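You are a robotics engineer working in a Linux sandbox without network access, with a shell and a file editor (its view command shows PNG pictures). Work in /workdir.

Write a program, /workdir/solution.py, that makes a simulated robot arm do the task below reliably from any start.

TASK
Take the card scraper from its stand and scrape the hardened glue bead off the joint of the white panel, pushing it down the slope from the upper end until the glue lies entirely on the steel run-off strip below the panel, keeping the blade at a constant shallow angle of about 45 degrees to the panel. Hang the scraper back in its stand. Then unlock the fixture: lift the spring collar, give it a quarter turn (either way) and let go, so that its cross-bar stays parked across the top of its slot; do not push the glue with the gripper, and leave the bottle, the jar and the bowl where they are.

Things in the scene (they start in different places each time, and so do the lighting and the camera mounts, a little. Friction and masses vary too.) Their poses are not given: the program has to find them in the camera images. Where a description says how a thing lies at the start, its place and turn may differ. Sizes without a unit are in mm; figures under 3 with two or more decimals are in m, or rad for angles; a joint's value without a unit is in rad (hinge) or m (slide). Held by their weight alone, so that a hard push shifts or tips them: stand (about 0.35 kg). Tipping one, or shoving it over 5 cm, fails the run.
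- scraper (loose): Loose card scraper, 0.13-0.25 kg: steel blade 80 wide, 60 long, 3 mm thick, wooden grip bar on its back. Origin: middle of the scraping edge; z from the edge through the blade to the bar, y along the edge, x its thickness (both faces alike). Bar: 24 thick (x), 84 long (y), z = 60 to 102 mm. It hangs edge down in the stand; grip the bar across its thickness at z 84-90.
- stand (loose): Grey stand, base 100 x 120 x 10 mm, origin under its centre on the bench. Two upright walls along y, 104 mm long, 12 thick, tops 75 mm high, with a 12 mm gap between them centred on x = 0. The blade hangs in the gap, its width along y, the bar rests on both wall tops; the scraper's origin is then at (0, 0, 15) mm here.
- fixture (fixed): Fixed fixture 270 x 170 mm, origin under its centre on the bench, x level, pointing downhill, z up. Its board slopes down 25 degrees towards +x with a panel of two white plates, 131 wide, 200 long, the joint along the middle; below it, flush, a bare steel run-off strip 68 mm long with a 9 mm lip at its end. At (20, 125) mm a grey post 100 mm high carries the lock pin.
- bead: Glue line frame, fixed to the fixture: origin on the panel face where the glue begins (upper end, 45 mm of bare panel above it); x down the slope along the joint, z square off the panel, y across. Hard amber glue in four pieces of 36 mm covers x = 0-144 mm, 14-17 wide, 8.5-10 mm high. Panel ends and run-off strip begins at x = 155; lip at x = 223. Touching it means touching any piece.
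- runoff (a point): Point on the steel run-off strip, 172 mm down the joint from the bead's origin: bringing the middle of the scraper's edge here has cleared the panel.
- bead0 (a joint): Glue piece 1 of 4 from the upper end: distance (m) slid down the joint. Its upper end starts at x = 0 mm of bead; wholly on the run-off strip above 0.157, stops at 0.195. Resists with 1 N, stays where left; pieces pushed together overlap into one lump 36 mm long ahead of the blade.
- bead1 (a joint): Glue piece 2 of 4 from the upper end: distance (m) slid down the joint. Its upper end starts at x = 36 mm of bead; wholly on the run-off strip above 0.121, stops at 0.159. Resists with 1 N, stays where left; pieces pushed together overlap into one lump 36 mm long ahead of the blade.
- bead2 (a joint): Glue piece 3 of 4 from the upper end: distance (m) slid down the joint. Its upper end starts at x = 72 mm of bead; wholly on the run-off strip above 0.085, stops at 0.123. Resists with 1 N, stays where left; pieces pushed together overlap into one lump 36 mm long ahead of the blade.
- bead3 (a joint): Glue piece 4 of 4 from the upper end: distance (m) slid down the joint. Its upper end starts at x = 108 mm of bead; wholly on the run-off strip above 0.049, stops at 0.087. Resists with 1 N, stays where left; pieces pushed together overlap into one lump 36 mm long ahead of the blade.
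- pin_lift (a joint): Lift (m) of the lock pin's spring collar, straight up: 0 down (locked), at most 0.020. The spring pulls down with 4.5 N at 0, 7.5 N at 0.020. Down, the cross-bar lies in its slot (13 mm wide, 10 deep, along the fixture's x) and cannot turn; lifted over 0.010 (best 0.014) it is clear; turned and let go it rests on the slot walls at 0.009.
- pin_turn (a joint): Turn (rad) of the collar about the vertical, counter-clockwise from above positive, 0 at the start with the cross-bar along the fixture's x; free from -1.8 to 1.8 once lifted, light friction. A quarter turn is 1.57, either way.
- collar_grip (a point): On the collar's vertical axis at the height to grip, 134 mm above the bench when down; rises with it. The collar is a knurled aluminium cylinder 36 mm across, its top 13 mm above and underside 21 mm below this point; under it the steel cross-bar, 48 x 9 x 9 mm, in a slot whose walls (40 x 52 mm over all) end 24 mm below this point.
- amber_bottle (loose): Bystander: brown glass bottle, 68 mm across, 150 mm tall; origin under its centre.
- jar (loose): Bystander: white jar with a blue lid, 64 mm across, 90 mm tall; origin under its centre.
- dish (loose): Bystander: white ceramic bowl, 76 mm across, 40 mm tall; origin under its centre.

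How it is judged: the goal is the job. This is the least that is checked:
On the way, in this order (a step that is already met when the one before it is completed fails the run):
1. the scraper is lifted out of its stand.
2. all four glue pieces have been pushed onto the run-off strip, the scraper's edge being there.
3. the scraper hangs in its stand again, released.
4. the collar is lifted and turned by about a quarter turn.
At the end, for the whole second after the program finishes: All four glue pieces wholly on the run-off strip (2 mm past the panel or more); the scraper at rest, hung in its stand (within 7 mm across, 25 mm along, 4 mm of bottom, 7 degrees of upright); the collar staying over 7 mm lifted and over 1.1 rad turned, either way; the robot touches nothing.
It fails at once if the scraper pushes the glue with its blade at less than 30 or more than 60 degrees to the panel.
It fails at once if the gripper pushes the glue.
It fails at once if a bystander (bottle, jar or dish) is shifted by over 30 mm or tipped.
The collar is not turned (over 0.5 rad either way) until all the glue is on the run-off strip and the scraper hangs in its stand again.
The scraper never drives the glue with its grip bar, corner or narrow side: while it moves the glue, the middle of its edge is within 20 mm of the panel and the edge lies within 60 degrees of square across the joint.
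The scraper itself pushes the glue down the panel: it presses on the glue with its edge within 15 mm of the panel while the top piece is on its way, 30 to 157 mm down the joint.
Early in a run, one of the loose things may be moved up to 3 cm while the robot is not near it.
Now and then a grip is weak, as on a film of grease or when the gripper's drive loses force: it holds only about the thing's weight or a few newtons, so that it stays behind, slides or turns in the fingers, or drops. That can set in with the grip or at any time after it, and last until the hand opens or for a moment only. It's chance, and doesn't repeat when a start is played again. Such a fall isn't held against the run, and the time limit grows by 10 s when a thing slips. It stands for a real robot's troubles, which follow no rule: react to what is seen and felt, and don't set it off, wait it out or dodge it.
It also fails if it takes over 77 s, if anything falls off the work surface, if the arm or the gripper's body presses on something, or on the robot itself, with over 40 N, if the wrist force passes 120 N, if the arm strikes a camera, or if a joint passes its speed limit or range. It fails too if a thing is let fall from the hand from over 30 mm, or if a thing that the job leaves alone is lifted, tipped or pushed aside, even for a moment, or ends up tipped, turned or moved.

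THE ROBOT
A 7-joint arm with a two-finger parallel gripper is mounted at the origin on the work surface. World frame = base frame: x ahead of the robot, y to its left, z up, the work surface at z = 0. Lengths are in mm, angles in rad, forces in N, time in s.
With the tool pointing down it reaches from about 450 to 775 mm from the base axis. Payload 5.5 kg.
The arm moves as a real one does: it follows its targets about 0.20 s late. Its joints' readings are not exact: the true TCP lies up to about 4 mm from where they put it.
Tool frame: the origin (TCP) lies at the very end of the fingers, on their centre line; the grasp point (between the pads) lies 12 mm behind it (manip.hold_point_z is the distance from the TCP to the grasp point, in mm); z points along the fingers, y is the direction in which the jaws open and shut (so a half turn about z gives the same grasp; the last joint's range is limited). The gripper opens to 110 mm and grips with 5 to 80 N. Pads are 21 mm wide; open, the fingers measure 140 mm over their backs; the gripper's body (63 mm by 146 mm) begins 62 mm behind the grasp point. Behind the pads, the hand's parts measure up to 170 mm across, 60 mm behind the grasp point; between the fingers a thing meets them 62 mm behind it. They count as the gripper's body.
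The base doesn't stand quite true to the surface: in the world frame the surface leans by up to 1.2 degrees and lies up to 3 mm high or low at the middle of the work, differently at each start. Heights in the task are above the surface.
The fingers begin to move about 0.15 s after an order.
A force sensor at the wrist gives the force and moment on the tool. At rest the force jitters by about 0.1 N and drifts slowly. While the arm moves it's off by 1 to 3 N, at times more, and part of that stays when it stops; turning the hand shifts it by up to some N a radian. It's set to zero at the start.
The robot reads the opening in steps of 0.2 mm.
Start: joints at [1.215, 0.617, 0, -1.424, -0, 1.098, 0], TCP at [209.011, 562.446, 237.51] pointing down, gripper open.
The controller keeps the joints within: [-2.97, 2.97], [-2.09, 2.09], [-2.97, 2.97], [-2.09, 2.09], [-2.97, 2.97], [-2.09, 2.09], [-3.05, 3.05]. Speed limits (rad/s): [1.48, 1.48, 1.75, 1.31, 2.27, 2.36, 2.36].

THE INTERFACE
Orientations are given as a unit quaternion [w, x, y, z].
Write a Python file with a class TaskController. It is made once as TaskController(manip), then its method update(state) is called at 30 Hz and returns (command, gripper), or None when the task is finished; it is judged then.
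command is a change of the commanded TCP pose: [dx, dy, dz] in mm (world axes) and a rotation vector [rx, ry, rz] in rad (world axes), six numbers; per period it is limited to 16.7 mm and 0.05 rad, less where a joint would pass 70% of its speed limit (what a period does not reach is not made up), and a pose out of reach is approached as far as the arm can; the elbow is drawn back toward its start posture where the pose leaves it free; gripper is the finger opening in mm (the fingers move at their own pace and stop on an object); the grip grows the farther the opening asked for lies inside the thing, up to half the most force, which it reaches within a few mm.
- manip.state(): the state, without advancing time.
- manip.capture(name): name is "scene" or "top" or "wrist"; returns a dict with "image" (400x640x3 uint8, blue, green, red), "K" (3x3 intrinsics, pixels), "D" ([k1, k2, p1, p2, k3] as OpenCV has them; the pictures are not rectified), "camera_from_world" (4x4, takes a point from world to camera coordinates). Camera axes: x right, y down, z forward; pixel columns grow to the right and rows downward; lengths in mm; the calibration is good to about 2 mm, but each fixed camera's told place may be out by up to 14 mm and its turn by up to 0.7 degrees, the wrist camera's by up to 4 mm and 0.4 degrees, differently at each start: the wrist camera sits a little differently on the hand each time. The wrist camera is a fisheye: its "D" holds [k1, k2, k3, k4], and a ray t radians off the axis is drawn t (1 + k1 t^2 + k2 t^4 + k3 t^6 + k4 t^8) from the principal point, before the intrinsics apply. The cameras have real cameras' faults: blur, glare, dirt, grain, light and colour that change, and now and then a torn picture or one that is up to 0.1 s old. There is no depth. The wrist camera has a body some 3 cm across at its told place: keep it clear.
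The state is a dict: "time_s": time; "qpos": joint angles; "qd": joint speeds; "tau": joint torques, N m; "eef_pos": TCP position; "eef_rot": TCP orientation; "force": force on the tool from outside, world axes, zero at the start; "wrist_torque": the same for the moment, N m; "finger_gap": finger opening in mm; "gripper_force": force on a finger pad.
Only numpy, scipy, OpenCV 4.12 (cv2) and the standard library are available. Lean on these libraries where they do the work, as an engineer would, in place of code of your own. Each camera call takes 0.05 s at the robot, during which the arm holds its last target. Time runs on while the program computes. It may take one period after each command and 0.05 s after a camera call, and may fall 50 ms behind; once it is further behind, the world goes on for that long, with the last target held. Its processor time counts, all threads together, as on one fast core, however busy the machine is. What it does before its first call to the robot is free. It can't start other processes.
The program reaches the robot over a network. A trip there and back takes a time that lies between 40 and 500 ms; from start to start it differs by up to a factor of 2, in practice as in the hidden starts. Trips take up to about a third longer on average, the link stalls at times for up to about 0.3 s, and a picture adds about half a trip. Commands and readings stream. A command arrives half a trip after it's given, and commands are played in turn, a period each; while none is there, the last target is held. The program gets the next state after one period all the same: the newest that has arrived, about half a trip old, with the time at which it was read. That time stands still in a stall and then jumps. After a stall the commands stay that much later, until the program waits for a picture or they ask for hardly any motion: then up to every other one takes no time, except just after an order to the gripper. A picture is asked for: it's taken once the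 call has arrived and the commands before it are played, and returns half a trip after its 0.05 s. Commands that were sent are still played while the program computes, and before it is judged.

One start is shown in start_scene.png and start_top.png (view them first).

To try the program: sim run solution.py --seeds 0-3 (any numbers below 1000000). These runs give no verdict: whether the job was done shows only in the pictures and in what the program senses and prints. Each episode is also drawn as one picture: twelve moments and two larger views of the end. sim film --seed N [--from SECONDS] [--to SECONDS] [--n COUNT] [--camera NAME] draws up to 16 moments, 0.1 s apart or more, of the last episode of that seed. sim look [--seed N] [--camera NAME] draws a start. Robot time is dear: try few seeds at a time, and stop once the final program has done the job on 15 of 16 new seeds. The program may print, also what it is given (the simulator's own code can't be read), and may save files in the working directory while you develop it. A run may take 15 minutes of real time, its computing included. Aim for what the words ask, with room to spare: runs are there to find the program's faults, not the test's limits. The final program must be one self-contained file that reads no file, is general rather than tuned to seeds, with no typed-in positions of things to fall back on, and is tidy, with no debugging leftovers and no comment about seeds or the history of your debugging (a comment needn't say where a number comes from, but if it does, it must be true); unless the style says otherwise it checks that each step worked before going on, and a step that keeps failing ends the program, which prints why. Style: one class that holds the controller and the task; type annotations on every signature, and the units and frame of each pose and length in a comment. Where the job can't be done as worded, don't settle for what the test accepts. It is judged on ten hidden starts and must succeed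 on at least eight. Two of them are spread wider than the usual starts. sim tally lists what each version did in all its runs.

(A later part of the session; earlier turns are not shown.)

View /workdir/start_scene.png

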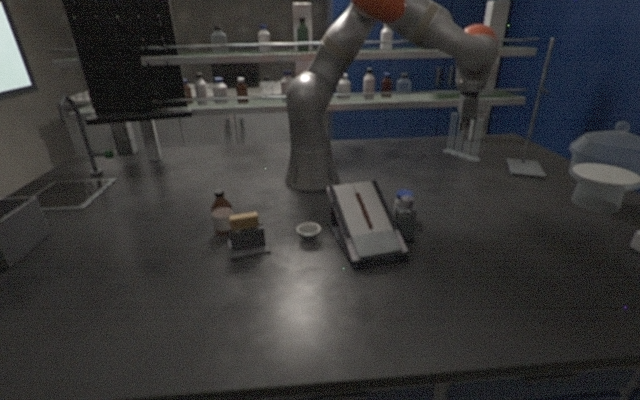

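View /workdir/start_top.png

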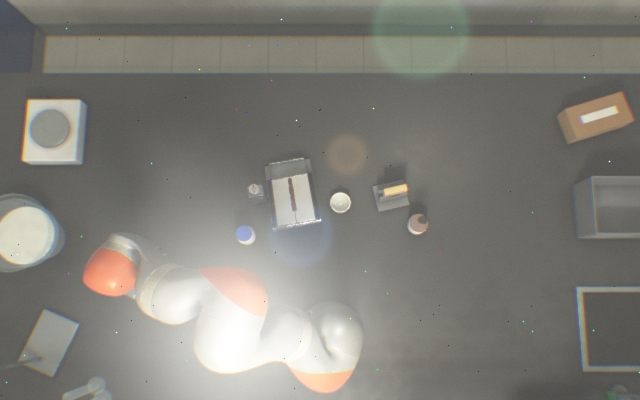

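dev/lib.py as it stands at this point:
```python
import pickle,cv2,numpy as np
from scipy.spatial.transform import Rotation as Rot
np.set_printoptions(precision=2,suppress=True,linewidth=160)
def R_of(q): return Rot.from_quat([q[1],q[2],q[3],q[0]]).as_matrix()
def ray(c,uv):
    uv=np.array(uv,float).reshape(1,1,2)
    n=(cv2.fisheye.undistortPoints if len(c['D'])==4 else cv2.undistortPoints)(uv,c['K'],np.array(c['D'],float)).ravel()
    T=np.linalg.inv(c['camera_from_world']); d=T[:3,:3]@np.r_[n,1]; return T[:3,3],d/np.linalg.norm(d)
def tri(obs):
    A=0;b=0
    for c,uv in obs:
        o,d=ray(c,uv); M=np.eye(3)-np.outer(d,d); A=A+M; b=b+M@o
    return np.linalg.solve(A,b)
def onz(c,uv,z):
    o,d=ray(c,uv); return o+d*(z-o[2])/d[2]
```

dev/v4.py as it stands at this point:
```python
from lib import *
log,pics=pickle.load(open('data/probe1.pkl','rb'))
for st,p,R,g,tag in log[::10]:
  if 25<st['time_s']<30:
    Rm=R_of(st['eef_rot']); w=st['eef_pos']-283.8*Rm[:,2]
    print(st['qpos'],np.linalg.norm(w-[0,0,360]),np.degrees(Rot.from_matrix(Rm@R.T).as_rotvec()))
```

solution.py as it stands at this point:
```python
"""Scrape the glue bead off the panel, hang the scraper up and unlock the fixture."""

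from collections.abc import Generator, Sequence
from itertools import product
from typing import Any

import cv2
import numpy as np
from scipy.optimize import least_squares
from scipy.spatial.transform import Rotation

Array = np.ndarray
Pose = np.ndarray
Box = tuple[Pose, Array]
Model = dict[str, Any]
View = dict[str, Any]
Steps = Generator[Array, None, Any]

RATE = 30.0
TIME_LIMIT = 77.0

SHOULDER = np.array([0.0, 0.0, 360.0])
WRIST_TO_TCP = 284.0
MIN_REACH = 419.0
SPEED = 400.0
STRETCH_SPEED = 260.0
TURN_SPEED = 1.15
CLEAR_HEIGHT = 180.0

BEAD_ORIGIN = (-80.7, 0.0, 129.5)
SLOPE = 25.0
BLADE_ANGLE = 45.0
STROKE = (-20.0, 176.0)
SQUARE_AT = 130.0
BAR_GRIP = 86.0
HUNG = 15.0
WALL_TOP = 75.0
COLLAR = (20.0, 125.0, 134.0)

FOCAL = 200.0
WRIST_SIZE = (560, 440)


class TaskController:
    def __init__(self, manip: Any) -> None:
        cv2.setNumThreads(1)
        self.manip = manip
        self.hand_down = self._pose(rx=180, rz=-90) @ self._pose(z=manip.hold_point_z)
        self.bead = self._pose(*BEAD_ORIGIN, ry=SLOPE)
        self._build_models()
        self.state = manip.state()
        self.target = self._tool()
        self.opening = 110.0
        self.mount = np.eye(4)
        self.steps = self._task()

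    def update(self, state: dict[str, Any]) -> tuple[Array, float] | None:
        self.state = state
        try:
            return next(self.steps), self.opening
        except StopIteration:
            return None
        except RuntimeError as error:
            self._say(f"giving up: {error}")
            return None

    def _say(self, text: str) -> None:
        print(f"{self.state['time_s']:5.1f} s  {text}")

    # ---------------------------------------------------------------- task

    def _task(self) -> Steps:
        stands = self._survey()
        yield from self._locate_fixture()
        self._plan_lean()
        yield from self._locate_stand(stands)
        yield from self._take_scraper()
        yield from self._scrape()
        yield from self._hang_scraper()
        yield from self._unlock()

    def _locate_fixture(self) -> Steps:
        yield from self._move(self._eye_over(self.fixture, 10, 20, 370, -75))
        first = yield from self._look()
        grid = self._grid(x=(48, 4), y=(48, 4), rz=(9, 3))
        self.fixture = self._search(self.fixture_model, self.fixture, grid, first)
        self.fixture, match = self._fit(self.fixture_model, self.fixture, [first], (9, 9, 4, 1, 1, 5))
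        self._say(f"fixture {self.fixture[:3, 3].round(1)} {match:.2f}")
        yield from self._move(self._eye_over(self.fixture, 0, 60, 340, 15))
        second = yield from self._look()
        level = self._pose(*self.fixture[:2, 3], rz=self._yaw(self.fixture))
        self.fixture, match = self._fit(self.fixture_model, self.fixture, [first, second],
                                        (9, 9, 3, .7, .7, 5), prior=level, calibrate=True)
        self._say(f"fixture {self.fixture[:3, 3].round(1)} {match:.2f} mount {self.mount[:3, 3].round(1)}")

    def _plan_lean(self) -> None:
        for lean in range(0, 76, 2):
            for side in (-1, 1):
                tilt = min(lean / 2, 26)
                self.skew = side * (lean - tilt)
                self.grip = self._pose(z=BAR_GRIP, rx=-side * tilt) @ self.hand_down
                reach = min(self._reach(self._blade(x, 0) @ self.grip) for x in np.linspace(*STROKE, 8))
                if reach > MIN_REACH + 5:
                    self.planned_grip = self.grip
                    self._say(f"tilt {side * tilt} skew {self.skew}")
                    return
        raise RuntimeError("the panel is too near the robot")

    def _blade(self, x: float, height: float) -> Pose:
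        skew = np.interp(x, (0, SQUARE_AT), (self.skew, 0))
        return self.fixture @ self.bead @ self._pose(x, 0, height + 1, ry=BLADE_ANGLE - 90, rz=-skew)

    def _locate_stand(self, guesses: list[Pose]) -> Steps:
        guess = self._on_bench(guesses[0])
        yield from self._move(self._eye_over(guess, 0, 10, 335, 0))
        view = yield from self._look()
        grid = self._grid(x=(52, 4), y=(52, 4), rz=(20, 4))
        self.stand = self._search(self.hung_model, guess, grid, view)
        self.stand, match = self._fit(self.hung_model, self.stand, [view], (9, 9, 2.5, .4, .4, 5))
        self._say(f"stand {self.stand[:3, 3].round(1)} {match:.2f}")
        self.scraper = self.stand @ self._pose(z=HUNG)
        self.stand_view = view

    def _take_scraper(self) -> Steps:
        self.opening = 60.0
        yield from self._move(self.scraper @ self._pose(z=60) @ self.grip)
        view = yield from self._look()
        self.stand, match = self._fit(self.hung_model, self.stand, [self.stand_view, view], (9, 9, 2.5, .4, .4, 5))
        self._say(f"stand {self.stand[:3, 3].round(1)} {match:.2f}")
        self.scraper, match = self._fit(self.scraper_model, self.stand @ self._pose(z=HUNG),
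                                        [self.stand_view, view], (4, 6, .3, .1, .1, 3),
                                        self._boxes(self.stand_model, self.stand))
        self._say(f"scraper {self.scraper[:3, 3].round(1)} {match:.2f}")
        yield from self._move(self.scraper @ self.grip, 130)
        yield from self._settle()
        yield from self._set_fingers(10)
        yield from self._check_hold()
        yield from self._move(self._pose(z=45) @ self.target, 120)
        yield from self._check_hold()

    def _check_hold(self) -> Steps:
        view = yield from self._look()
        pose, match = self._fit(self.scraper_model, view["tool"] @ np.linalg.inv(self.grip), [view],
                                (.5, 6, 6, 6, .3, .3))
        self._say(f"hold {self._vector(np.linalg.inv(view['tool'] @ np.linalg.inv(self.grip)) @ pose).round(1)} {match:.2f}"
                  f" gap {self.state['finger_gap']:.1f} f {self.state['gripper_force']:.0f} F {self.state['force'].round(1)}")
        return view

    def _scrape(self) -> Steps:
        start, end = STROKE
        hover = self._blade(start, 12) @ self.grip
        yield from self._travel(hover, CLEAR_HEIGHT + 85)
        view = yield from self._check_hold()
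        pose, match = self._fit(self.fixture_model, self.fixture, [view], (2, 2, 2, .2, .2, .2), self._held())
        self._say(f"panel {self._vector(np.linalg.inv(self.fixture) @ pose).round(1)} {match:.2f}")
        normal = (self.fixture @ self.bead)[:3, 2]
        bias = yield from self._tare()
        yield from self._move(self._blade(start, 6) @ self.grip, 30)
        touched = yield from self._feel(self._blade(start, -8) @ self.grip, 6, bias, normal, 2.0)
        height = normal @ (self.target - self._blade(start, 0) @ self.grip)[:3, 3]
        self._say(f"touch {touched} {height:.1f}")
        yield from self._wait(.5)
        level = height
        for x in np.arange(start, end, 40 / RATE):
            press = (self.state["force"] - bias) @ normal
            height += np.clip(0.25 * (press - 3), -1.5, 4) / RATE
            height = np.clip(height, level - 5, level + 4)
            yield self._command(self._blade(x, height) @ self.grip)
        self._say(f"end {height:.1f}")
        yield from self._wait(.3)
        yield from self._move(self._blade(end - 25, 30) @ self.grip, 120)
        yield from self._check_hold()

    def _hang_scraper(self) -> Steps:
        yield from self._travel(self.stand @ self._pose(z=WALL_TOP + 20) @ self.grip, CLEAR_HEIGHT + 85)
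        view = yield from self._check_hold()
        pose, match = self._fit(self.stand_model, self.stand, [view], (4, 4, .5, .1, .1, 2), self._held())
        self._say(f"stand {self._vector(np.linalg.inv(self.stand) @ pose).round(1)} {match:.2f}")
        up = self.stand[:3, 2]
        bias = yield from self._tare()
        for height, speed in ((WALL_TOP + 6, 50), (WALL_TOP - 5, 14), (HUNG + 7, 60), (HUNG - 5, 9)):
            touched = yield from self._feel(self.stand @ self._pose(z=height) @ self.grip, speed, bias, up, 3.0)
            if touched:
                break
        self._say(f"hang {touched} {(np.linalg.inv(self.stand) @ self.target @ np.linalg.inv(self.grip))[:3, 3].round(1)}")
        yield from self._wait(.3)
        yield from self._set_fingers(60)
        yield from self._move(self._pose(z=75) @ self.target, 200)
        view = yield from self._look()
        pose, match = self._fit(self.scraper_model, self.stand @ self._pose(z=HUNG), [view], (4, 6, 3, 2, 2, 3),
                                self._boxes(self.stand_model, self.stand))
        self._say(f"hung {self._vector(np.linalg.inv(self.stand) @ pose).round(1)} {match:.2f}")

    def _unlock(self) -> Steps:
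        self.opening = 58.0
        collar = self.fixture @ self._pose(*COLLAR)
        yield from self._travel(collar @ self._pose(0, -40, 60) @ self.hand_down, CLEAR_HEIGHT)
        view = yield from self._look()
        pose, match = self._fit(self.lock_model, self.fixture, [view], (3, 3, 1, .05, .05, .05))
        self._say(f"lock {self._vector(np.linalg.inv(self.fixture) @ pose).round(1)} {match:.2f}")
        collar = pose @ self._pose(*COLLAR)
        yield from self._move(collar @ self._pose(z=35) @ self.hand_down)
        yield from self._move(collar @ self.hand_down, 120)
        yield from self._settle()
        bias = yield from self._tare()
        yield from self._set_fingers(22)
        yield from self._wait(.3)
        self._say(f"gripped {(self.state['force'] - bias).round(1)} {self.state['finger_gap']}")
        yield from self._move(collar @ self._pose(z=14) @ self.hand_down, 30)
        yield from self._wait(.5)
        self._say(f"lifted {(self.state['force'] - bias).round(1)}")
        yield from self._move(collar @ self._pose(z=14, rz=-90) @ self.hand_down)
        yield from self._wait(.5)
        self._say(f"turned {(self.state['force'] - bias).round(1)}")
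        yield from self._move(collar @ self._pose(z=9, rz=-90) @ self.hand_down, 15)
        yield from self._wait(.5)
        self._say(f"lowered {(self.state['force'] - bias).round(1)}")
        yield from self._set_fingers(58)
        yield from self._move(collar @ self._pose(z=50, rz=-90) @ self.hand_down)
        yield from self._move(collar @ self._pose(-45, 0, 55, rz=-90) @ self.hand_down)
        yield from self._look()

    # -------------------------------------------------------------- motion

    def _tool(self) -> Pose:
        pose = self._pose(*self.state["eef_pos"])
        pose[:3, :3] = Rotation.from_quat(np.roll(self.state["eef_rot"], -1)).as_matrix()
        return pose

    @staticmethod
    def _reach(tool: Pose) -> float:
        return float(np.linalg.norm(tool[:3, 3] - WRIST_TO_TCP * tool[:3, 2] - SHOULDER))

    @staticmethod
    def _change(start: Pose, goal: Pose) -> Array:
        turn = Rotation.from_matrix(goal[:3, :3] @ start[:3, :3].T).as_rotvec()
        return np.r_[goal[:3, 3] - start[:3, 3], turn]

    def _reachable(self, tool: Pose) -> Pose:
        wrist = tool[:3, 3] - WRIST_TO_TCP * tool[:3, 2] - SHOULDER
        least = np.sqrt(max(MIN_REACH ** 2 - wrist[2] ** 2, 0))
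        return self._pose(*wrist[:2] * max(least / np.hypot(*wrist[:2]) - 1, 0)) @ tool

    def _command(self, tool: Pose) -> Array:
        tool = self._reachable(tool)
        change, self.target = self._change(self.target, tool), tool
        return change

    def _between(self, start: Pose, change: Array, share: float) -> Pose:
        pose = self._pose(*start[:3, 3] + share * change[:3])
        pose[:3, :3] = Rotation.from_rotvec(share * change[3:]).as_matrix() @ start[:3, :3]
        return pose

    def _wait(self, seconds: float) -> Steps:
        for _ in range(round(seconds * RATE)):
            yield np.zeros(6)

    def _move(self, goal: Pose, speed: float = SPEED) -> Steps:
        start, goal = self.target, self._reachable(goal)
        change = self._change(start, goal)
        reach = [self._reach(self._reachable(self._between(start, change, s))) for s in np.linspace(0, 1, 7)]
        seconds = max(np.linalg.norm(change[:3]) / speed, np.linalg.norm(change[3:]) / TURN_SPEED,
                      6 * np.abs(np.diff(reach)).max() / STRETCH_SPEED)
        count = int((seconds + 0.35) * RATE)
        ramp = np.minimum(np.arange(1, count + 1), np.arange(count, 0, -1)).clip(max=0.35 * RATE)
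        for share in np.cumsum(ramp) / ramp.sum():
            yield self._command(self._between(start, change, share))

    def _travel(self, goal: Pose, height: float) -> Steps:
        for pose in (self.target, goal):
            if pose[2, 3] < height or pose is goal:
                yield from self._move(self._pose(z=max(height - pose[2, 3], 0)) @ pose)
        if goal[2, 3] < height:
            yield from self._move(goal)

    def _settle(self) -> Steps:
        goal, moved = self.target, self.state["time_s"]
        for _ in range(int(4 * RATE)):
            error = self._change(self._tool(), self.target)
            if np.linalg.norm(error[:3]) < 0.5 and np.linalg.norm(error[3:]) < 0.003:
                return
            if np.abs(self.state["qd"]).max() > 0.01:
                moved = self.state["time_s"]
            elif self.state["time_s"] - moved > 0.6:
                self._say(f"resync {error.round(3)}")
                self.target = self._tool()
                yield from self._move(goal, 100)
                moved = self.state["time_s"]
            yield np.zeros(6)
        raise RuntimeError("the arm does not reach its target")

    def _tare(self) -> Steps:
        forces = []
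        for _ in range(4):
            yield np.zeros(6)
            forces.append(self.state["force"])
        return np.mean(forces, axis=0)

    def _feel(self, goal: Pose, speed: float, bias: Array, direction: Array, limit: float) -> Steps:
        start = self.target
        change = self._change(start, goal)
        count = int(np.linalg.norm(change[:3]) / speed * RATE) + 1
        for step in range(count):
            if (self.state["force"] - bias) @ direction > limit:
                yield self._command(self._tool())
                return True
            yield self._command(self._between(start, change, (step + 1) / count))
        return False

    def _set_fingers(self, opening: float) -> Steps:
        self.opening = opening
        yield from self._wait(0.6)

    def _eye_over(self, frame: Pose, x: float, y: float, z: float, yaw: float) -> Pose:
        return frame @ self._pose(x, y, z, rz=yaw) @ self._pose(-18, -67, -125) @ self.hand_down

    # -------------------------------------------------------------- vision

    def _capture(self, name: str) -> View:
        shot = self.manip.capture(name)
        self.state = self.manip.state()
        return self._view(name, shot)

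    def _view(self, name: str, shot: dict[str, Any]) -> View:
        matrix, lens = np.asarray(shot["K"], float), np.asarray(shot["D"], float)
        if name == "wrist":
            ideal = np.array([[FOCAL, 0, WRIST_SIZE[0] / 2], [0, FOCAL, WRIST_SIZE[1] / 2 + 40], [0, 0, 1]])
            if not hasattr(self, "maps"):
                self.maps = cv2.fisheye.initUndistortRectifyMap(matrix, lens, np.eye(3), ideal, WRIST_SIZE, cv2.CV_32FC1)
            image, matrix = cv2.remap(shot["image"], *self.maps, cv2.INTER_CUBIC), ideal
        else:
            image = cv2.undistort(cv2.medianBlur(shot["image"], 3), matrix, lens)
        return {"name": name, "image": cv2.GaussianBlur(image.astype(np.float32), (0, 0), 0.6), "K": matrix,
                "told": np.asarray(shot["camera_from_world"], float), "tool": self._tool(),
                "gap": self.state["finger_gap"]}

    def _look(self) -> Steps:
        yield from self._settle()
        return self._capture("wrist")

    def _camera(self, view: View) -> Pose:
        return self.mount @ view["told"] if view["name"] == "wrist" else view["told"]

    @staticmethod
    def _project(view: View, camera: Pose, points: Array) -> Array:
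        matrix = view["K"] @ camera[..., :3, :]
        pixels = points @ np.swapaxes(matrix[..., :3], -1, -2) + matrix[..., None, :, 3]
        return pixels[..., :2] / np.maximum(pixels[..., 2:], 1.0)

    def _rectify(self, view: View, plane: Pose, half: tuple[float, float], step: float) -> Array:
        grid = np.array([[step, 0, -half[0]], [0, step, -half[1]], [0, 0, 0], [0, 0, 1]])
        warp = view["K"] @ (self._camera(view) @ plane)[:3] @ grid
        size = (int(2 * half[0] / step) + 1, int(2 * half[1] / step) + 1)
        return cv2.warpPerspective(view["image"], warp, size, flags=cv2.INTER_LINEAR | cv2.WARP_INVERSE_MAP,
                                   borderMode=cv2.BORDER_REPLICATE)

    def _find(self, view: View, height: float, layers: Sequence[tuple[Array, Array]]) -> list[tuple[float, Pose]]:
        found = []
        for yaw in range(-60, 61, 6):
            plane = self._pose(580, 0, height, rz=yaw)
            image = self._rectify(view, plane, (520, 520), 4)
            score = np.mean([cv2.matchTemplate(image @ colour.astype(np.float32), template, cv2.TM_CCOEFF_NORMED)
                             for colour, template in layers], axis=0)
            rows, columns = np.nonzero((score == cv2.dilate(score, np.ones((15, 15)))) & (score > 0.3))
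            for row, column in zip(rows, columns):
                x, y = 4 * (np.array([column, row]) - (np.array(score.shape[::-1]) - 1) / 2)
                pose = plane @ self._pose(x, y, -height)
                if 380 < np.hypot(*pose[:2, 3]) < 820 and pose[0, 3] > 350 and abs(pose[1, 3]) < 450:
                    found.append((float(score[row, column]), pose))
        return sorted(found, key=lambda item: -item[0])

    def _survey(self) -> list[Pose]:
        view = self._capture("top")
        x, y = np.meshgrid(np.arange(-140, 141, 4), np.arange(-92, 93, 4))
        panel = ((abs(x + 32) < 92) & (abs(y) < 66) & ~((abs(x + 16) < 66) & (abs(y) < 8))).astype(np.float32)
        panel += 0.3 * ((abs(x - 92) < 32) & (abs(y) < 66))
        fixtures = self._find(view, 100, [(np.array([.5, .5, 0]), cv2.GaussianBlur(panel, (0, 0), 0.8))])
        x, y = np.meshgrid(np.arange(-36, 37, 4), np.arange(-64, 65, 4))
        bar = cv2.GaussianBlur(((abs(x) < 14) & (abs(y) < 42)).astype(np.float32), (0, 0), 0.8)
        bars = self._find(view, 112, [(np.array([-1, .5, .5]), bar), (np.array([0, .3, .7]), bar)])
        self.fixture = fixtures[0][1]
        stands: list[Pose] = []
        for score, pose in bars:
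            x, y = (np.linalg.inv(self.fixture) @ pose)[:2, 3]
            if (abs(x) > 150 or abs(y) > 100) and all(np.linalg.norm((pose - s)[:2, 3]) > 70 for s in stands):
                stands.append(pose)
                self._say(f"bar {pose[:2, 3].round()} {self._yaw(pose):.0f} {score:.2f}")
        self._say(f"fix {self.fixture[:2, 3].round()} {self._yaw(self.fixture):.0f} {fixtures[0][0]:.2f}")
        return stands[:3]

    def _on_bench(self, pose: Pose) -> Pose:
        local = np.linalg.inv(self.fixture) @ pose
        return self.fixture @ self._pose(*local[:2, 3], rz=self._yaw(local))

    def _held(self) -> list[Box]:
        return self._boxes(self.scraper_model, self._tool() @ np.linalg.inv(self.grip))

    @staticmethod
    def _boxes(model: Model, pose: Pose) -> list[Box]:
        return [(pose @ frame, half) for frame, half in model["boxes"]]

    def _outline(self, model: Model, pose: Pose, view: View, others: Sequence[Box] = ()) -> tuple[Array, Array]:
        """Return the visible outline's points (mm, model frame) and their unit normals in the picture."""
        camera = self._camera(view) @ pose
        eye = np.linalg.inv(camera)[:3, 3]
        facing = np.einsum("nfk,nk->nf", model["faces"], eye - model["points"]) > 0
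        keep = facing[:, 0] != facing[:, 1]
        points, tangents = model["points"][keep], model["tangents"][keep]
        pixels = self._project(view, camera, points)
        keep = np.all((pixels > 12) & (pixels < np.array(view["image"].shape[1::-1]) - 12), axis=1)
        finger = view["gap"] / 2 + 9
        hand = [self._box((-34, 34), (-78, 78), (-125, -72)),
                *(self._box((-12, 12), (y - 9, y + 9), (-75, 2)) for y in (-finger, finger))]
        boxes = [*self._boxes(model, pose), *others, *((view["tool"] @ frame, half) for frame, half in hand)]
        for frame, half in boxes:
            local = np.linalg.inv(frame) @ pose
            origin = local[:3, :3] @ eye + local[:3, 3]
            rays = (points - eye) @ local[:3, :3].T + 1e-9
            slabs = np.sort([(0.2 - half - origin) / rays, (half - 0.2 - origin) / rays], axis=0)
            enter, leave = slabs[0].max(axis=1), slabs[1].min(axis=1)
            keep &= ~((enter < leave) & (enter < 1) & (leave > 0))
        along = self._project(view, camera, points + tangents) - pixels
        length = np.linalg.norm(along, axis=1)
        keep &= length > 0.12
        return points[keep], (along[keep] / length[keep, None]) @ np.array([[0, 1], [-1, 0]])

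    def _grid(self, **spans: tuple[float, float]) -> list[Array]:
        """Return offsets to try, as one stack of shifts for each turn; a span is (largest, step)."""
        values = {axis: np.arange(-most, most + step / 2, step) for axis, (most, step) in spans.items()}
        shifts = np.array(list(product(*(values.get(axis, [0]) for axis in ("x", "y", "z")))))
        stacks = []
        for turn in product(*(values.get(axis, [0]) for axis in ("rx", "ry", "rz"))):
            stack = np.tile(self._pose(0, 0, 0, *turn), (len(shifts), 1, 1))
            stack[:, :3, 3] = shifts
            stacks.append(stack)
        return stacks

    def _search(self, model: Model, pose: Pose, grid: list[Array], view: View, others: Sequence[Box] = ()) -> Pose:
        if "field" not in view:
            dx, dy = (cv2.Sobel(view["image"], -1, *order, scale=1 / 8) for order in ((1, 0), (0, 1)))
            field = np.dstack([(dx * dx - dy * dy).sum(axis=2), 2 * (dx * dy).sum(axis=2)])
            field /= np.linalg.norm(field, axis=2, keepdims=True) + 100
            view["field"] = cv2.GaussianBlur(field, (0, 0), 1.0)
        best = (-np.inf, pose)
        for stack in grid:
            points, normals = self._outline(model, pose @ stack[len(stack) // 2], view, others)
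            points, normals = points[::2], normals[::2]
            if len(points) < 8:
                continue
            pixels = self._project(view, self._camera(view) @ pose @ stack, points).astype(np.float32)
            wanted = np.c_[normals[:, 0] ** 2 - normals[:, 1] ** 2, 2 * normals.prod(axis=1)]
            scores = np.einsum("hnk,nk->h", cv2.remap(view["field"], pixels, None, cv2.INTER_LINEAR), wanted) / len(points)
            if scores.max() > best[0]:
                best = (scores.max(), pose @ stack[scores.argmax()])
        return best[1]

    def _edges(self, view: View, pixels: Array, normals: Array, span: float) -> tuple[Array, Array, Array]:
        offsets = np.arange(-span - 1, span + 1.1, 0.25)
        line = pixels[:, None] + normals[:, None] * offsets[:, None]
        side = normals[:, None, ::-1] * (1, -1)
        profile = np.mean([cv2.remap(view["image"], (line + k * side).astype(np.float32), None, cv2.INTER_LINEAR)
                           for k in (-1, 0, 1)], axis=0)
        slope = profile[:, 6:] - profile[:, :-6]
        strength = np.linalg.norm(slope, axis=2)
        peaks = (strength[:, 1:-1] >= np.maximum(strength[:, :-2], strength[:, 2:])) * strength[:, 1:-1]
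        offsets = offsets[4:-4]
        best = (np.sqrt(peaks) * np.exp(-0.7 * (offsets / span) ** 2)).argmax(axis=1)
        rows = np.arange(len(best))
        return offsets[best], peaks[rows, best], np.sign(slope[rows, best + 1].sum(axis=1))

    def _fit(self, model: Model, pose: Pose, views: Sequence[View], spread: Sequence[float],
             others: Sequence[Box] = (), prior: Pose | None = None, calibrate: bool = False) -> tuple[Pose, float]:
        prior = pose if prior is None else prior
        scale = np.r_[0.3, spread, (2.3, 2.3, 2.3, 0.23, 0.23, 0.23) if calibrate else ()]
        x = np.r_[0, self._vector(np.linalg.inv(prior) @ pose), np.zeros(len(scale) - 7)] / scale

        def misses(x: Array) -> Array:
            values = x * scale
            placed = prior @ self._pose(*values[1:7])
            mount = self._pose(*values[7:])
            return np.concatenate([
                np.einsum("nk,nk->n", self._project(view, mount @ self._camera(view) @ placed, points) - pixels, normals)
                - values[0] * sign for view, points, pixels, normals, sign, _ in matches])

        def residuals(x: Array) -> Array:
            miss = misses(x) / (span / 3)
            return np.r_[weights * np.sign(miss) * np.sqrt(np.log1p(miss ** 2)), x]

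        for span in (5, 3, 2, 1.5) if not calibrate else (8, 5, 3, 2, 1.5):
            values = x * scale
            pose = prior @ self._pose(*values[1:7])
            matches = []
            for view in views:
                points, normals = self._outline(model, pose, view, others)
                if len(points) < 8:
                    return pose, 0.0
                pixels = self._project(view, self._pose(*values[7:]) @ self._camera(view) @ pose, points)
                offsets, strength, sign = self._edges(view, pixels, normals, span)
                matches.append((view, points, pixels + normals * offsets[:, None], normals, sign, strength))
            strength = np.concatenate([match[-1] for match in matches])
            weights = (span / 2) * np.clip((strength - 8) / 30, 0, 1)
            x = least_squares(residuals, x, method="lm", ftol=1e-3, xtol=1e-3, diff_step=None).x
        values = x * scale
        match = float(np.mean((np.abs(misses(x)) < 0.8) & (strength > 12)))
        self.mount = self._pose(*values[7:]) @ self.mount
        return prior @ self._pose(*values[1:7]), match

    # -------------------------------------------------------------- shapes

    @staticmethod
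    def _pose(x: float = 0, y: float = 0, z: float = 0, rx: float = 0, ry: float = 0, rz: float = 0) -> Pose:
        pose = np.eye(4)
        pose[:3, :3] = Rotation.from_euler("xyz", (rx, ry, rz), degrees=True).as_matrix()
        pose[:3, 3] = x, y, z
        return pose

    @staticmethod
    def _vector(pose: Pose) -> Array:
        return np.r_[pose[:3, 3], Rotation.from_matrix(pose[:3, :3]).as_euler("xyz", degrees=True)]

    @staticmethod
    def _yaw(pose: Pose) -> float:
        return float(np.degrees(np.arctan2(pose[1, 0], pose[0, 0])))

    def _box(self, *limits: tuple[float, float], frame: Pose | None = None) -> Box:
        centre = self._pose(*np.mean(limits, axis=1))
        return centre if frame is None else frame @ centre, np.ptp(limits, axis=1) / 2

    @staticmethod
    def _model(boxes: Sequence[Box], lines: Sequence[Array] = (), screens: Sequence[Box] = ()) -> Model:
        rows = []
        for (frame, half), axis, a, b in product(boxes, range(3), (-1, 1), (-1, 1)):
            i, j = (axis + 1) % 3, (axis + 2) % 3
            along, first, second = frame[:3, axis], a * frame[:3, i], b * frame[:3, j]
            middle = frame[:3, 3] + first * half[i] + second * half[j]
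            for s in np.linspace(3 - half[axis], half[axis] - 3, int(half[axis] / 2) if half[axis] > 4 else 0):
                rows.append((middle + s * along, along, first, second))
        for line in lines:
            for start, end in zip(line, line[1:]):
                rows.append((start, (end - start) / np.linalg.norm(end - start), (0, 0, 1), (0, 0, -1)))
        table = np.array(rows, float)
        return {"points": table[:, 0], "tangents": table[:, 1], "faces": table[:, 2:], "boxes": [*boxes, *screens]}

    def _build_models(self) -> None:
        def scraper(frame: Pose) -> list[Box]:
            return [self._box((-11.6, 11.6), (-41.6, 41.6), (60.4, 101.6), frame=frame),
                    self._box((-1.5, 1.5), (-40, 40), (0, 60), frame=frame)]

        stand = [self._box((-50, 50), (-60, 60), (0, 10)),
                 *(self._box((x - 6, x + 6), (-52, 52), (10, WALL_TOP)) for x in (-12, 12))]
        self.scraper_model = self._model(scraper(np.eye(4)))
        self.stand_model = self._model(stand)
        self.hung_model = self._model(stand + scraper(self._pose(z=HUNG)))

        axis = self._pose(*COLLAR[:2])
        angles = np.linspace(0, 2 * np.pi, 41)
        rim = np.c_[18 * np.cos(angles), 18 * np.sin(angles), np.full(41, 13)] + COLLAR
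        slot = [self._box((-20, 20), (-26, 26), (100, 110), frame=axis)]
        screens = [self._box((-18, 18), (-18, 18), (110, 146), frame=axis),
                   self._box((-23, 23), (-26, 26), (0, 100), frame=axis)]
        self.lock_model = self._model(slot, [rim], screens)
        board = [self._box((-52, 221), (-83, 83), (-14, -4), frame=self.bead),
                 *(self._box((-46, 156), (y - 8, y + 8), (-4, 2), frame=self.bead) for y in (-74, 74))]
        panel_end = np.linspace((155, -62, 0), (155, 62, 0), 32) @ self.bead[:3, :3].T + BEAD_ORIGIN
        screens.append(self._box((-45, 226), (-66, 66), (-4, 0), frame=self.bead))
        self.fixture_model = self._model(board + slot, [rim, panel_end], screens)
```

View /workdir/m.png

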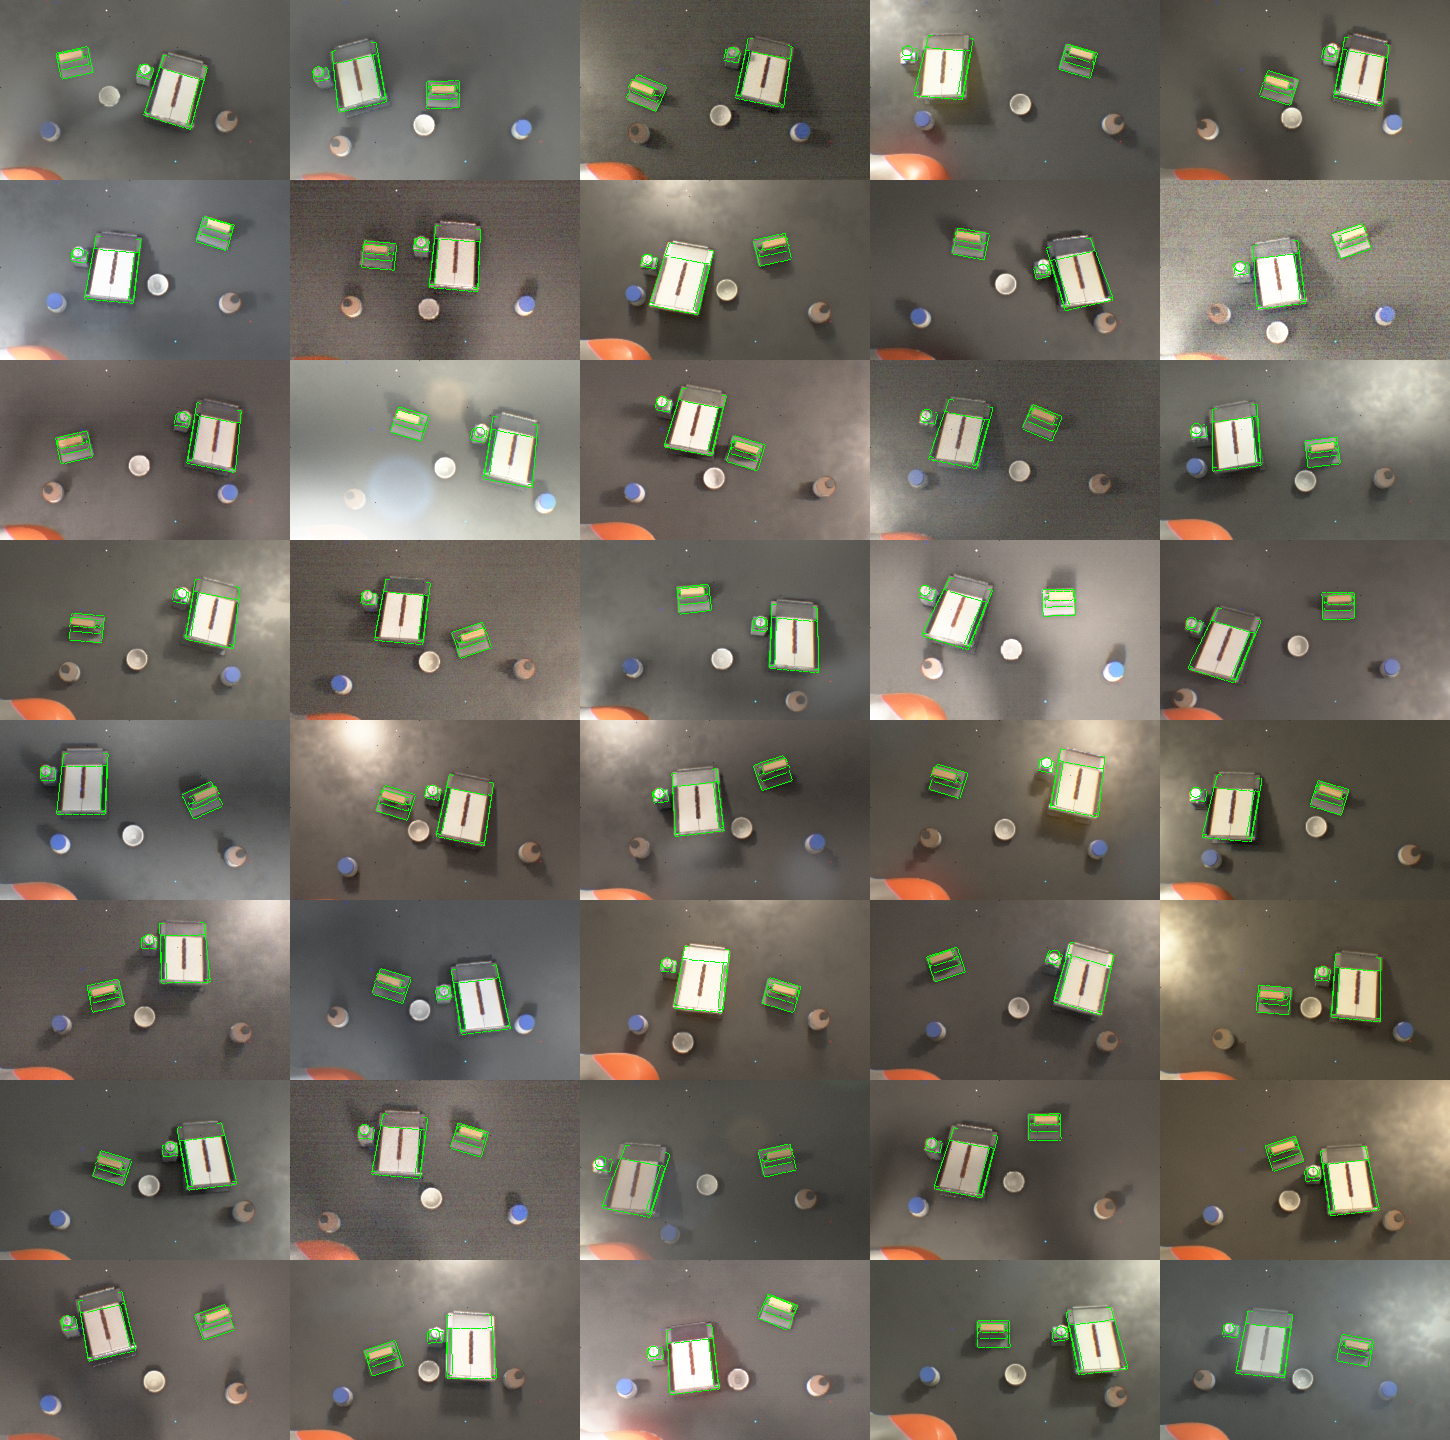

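```bash
cd /workdir; cat > dev/wrap.py <<'E'


import pickle as _pk, os as _os, glob as _gl
_Base = TaskController
class TaskController(_Base):
    def __init__(s, manip):
        st = manip.state()
        s._name = f"/workdir/data/run_{np.random.default_rng().integers(1<<30)}.pkl"
        s._f = open(s._name, "wb"); s._n = 0
        print("LOG", s._name)
        super().__init__(manip)
    def _log(s, *a): _pk.dump(a, s._f); s._f.flush()
    def _say(s, t): s._log("say", s.state["time_s"], t); super()._say(t)
    def update(s, st):
        s._log("st", dict(st), s.target, s.opening)
        return super().update(st)
    def _view(s, name, shot):
        v = super()._view(name, shot); v["id"] = s._n; s._n += 1
        s._log("shot", name, shot, dict(s.state), v["id"]); return v
    def _fit(s, model, pose, views, *a, **k):
        r = super()._fit(model, pose, views, *a, **k)
        name = [n for n, m in vars(s).items() if m is model]
        s._log("fit", name[0] if name else None, pose, [v["id"] for v in views], a, k, r, s.mount)
        return r
E
cat > dev/go.sh <<'E'
#!/bin/bash
# usage: go.sh seeds [extra.py]
cd /workdir; cat solution.py dev/wrap.py $2 > dev/logged.py
sim run dev/logged.py --seeds $1 | tee dev/last.txt
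awk '/^seed [0-9]+:/{s=$2; sub(":","",s)} /LOG/{print $2, "data/s" s ".pkl"}' dev/last.txt | while read a b; do mv $a $b; done
E
chmod +x dev/go.sh
cat >> dev/lib.py <<'E'
import sys; sys.path.insert(0,'.')
def load(seed):
    f=open(f'data/s{seed}.pkl','rb'); L=[]
    while True:
        try: L.append(pickle.load(f))
        except Exception: return L
class M:
    hold_point_z=12.5
    def __init__(s,st): s.st=st
    def state(s): return s.st
def draw(c,v,items,box=(120,90,320,250),k=2):
    x,y,w,h=box; I=v['image'][y:y+h,x:x+w].clip(0,255)/255; g=np.clip(np.log(.4)/np.log(min(np.median(I),.95)),.5,3)
    I=cv2.resize((255*I**g).astype('u1'),None,fx=k,fy=k,interpolation=cv2.INTER_CUBIC)
    for (mod,p,oth),col in zip(items,[(0,255,0),(255,0,255),(0,0,255),(255,255,0)]*3):
        for u in c._project(v,c._camera(v)@p,c._outline(mod,p,v,oth)[0]): cv2.circle(I,(int(((u[0]-x+.5)*k-.5)*16),int(((u[1]-y+.5)*k-.5)*16)),12,col,-1,shift=4)
    return I
def sheet(O,n=3,name='m.png'):
    O=O+[O[0]*0]*(-len(O)%n); cv2.imwrite(name,np.vstack([np.hstack(O[i:i+n]) for i in range(0,len(O),n)]))
def views(c,L):
    V={}
    for r in L:
        if r[0]=='shot': c.state=r[3]; V[r[4]]=c._view(r[1],r[2]); V[r[4]]['t']=r[3]['time_s']
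    return V
E
cat > dev/show.py <<'E'
from lib import *
import solution
L=load(sys.argv[1]); c=solution.TaskController(M([r for r in L if r[0]=='st'][0][1])); V=views(c,L); it={i:[] for i in V}
for r in L:
    if r[0]=='fit' and r[1]:
        c.mount=r[7]; i=r[3][-1]; it[i].append((getattr(c,r[1]),r[6][0],r[4][1] if len(r[4])>1 else ()))
O=[]
for i,v in V.items():
    if v['name']=='wrist' and (len(sys.argv)<3 or float(sys.argv[2])<v['t']<float(sys.argv[3])):
        I=draw(c,v,it[i][-2:]); cv2.putText(I,f"{i} t={v['t']:.1f}",(5,20),0,.7,(0,0,255),2); O.append(I)
sheet(O)
E
cat > dev/t1.py <<'E'
from lib import *
import solution,time
log,pics=pickle.load(open('data/probe1.pkl','rb'))
c=solution.TaskController(M(log[0][0])); V=[]
for n,s,st in pics: c.state=st; V.append(c._view(n,s))
t=time.time()
def T(*a):
    global t; print(round(time.time()-t,2),*a); t=time.time()
F=c._search(c.fixture_model,c._pose(540,-100,rz=-20),c._grid(x=(48, 4), y=(48, 4), rz=(9, 3)),V[0]); T(c._vector(F))
F,m=c._fit(c.fixture_model,F,[V[0]],(9,9,4,1,1,5)); T(c._vector(F),m)
F,m=c._fit(c.fixture_model,F,[V[0],V[4]],(9,9,3,.7,.7,5),prior=c._pose(*F[:2,3],rz=c._yaw(F)),calibrate=True); T(c._vector(F),m,c._vector(c.mount))
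c.fixture=F
S=c._search(c.hung_model,c._on_bench(c._pose(600,270,rz=0)),c._grid(x=(52, 4), y=(52, 4), rz=(20, 4)),V[5]); T(c._vector(S))
S,m=c._fit(c.hung_model,S,[V[5],V[6]],(9,9,2.5,.4,.4,5)); T(c._vector(S),m)
H=V[9]['tool']@np.linalg.inv(c._pose(z=87)@c.hand_down)
H2,m=c._fit(c.scraper_model,H,[V[9]],(.5,6,6,6,.3,.3));T(c._vector(np.linalg.inv(H)@H2),m)
sheet([draw(c,V[i],[(c.fixture_model,F,())]) for i in(0,4,1)]+[draw(c,V[i],[(c.hung_model,S,())]) for i in(5,6)]+[draw(c,V[9],[(c.scraper_model,H2,())])])
E
python3 dev/t1.py
```

View /workdir/m.png

```text
0.23 [ 515.04 -133.48    0.      0.      0.    -14.  ]
0.07 [ 515.04 -133.48    0.     -0.     -0.    -14.  ] 0.24786324786324787
0.31 [ 515.44 -131.63    2.39   -0.43   -0.28  -15.  ] 0.6724738675958188 [ 0.84  3.96 -0.35  0.31  0.18  0.  ]
0.23 [628.   242.    -0.45  -0.51  -0.06  12.  ]
0.11 [628.   242.    -0.45  -0.51  -0.06  12.  ] 0.3101123595505618
0.04 [-0. -0.  0.  0. -0.  0.] 0.23404255319148937
```

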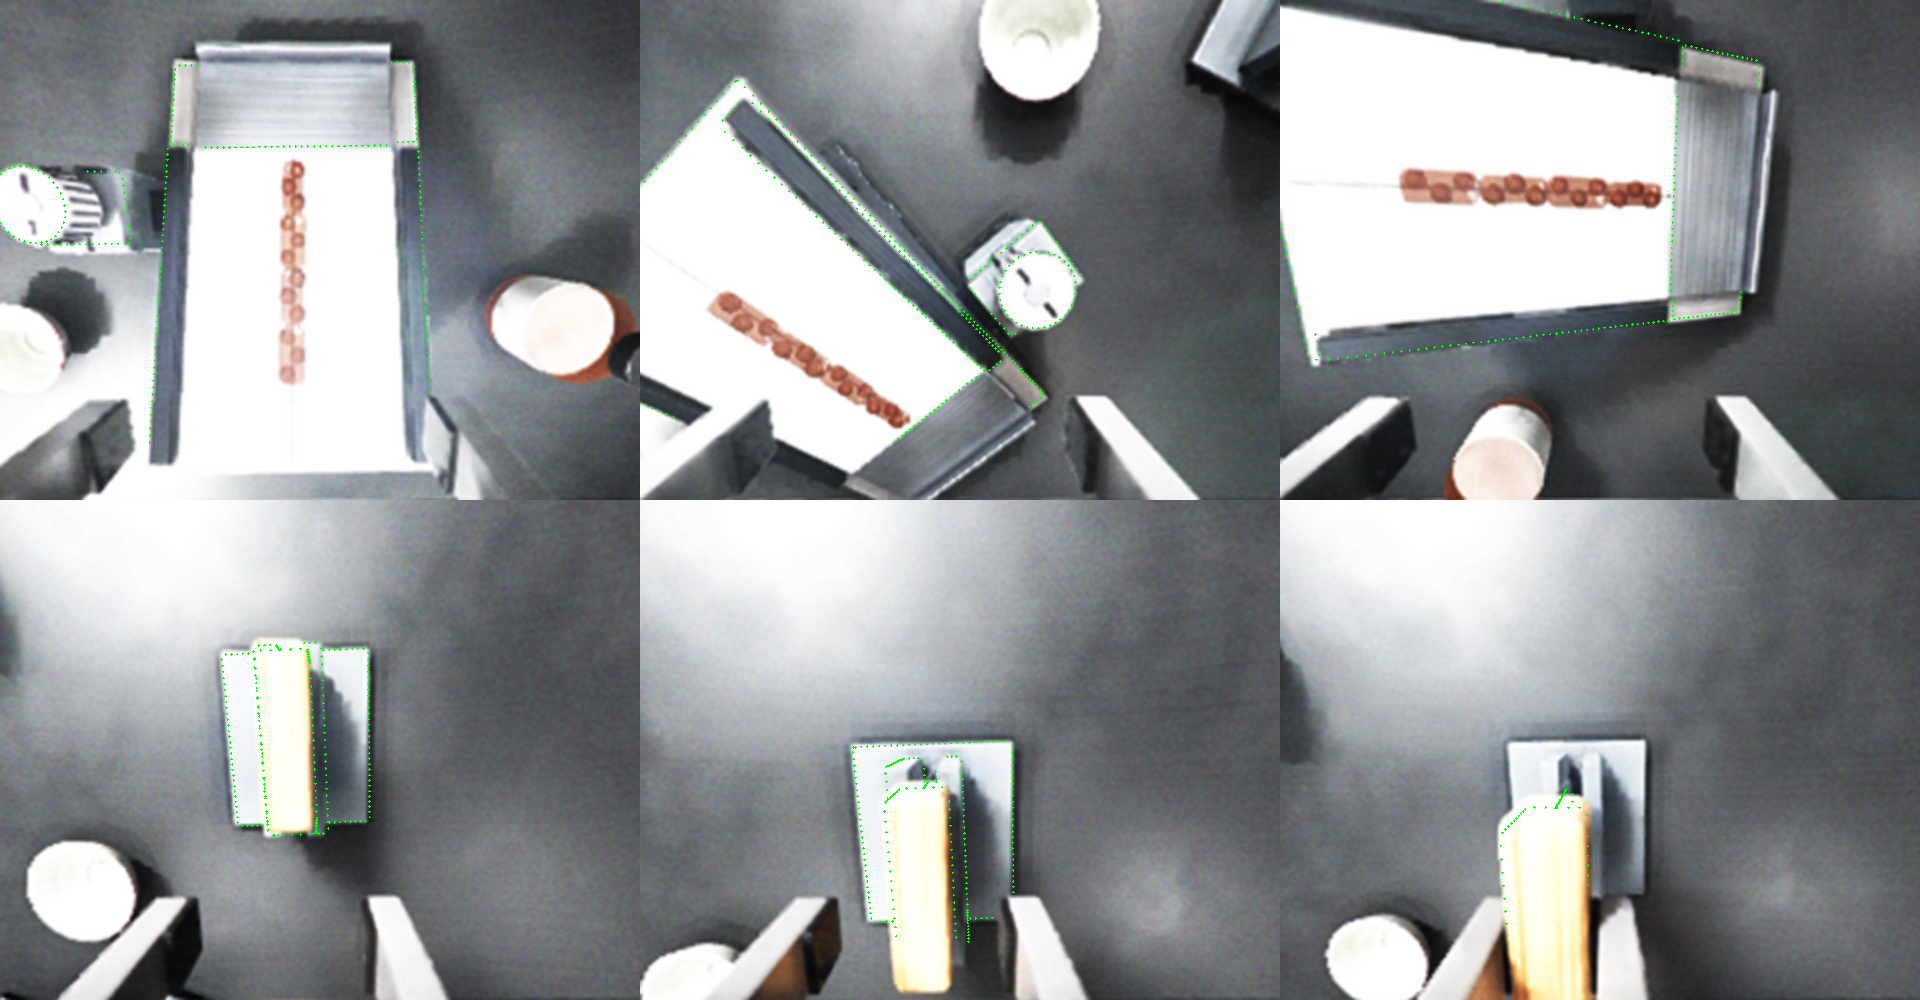

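```bash
cd /workdir; python3 - <<'E'
s=open('solution.py').read()
s=s.replace('method="lm", ftol=1e-3, xtol=1e-3, diff_step=None','max_nfev=4')
s=s.replace("self._box((-34, 34), (-78, 78), (-125, -72))","self._box((-32, 32), (-78, 78), (-125, -87))")
s=s.replace('''        board = [self._box((-52, 221), (-83, 83), (-14, -4), frame=self.bead),
                 *(self._box((-46, 156), (y - 8, y + 8), (-4, 2), frame=self.bead) for y in (-74, 74))]
        panel_end = np.linspace((155, -62, 0), (155, 62, 0), 32) @ self.bead[:3, :3].T + BEAD_ORIGIN
        screens.append(self._box((-45, 226), (-66, 66), (-4, 0), frame=self.bead))
        self.fixture_model = self._model(board + slot, [rim, panel_end], screens)
''','''        rails = [self._box((-45, 155), (y - 8, y + 8), (0, 2), frame=self.bead) for y in (-74, 74)]
        lines = [np.linspace(a, b, int(np.linalg.norm(np.subtract(a, b)) / 4)) @ self.bead[:3, :3].T + BEAD_ORIGIN
                 for a, b in (((155, -62, 0), (155, 62, 0)), ((-51, -78, -4), (-51, 78, -4)),
                              ((160, 83, -4), (216, 83, -4)), ((160, -83, -4), (216, -83, -4)))]
        screens.append(self._box((-45, 226), (-66, 66), (-4, 0), frame=self.bead))
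        self.fixture_model = self._model(rails + slot, [rim, *lines], screens)
''')
open('solution.py','w').write(s)
E
python3 dev/t1.py
```

View /workdir/m.png

```text
0.17 [ 507.53 -130.75    0.      0.      0.    -17.  ]
0.07 [ 507.53 -130.75    0.      0.      0.    -17.  ] 0.29110512129380056
0.13 [ 507.53 -130.75    0.      0.      0.    -17.  ] 0.23545706371191136 [ 0. -0. -0.  0.  0. -0.]
0.17 [628. 238.   0.   0.   0.  12.]
0.06 [628. 238.   0.   0.  -0.  12.] 0.40643863179074446
0.03 [ 0.  0. -0. -0.  0.  0.] 0.5490196078431373
```

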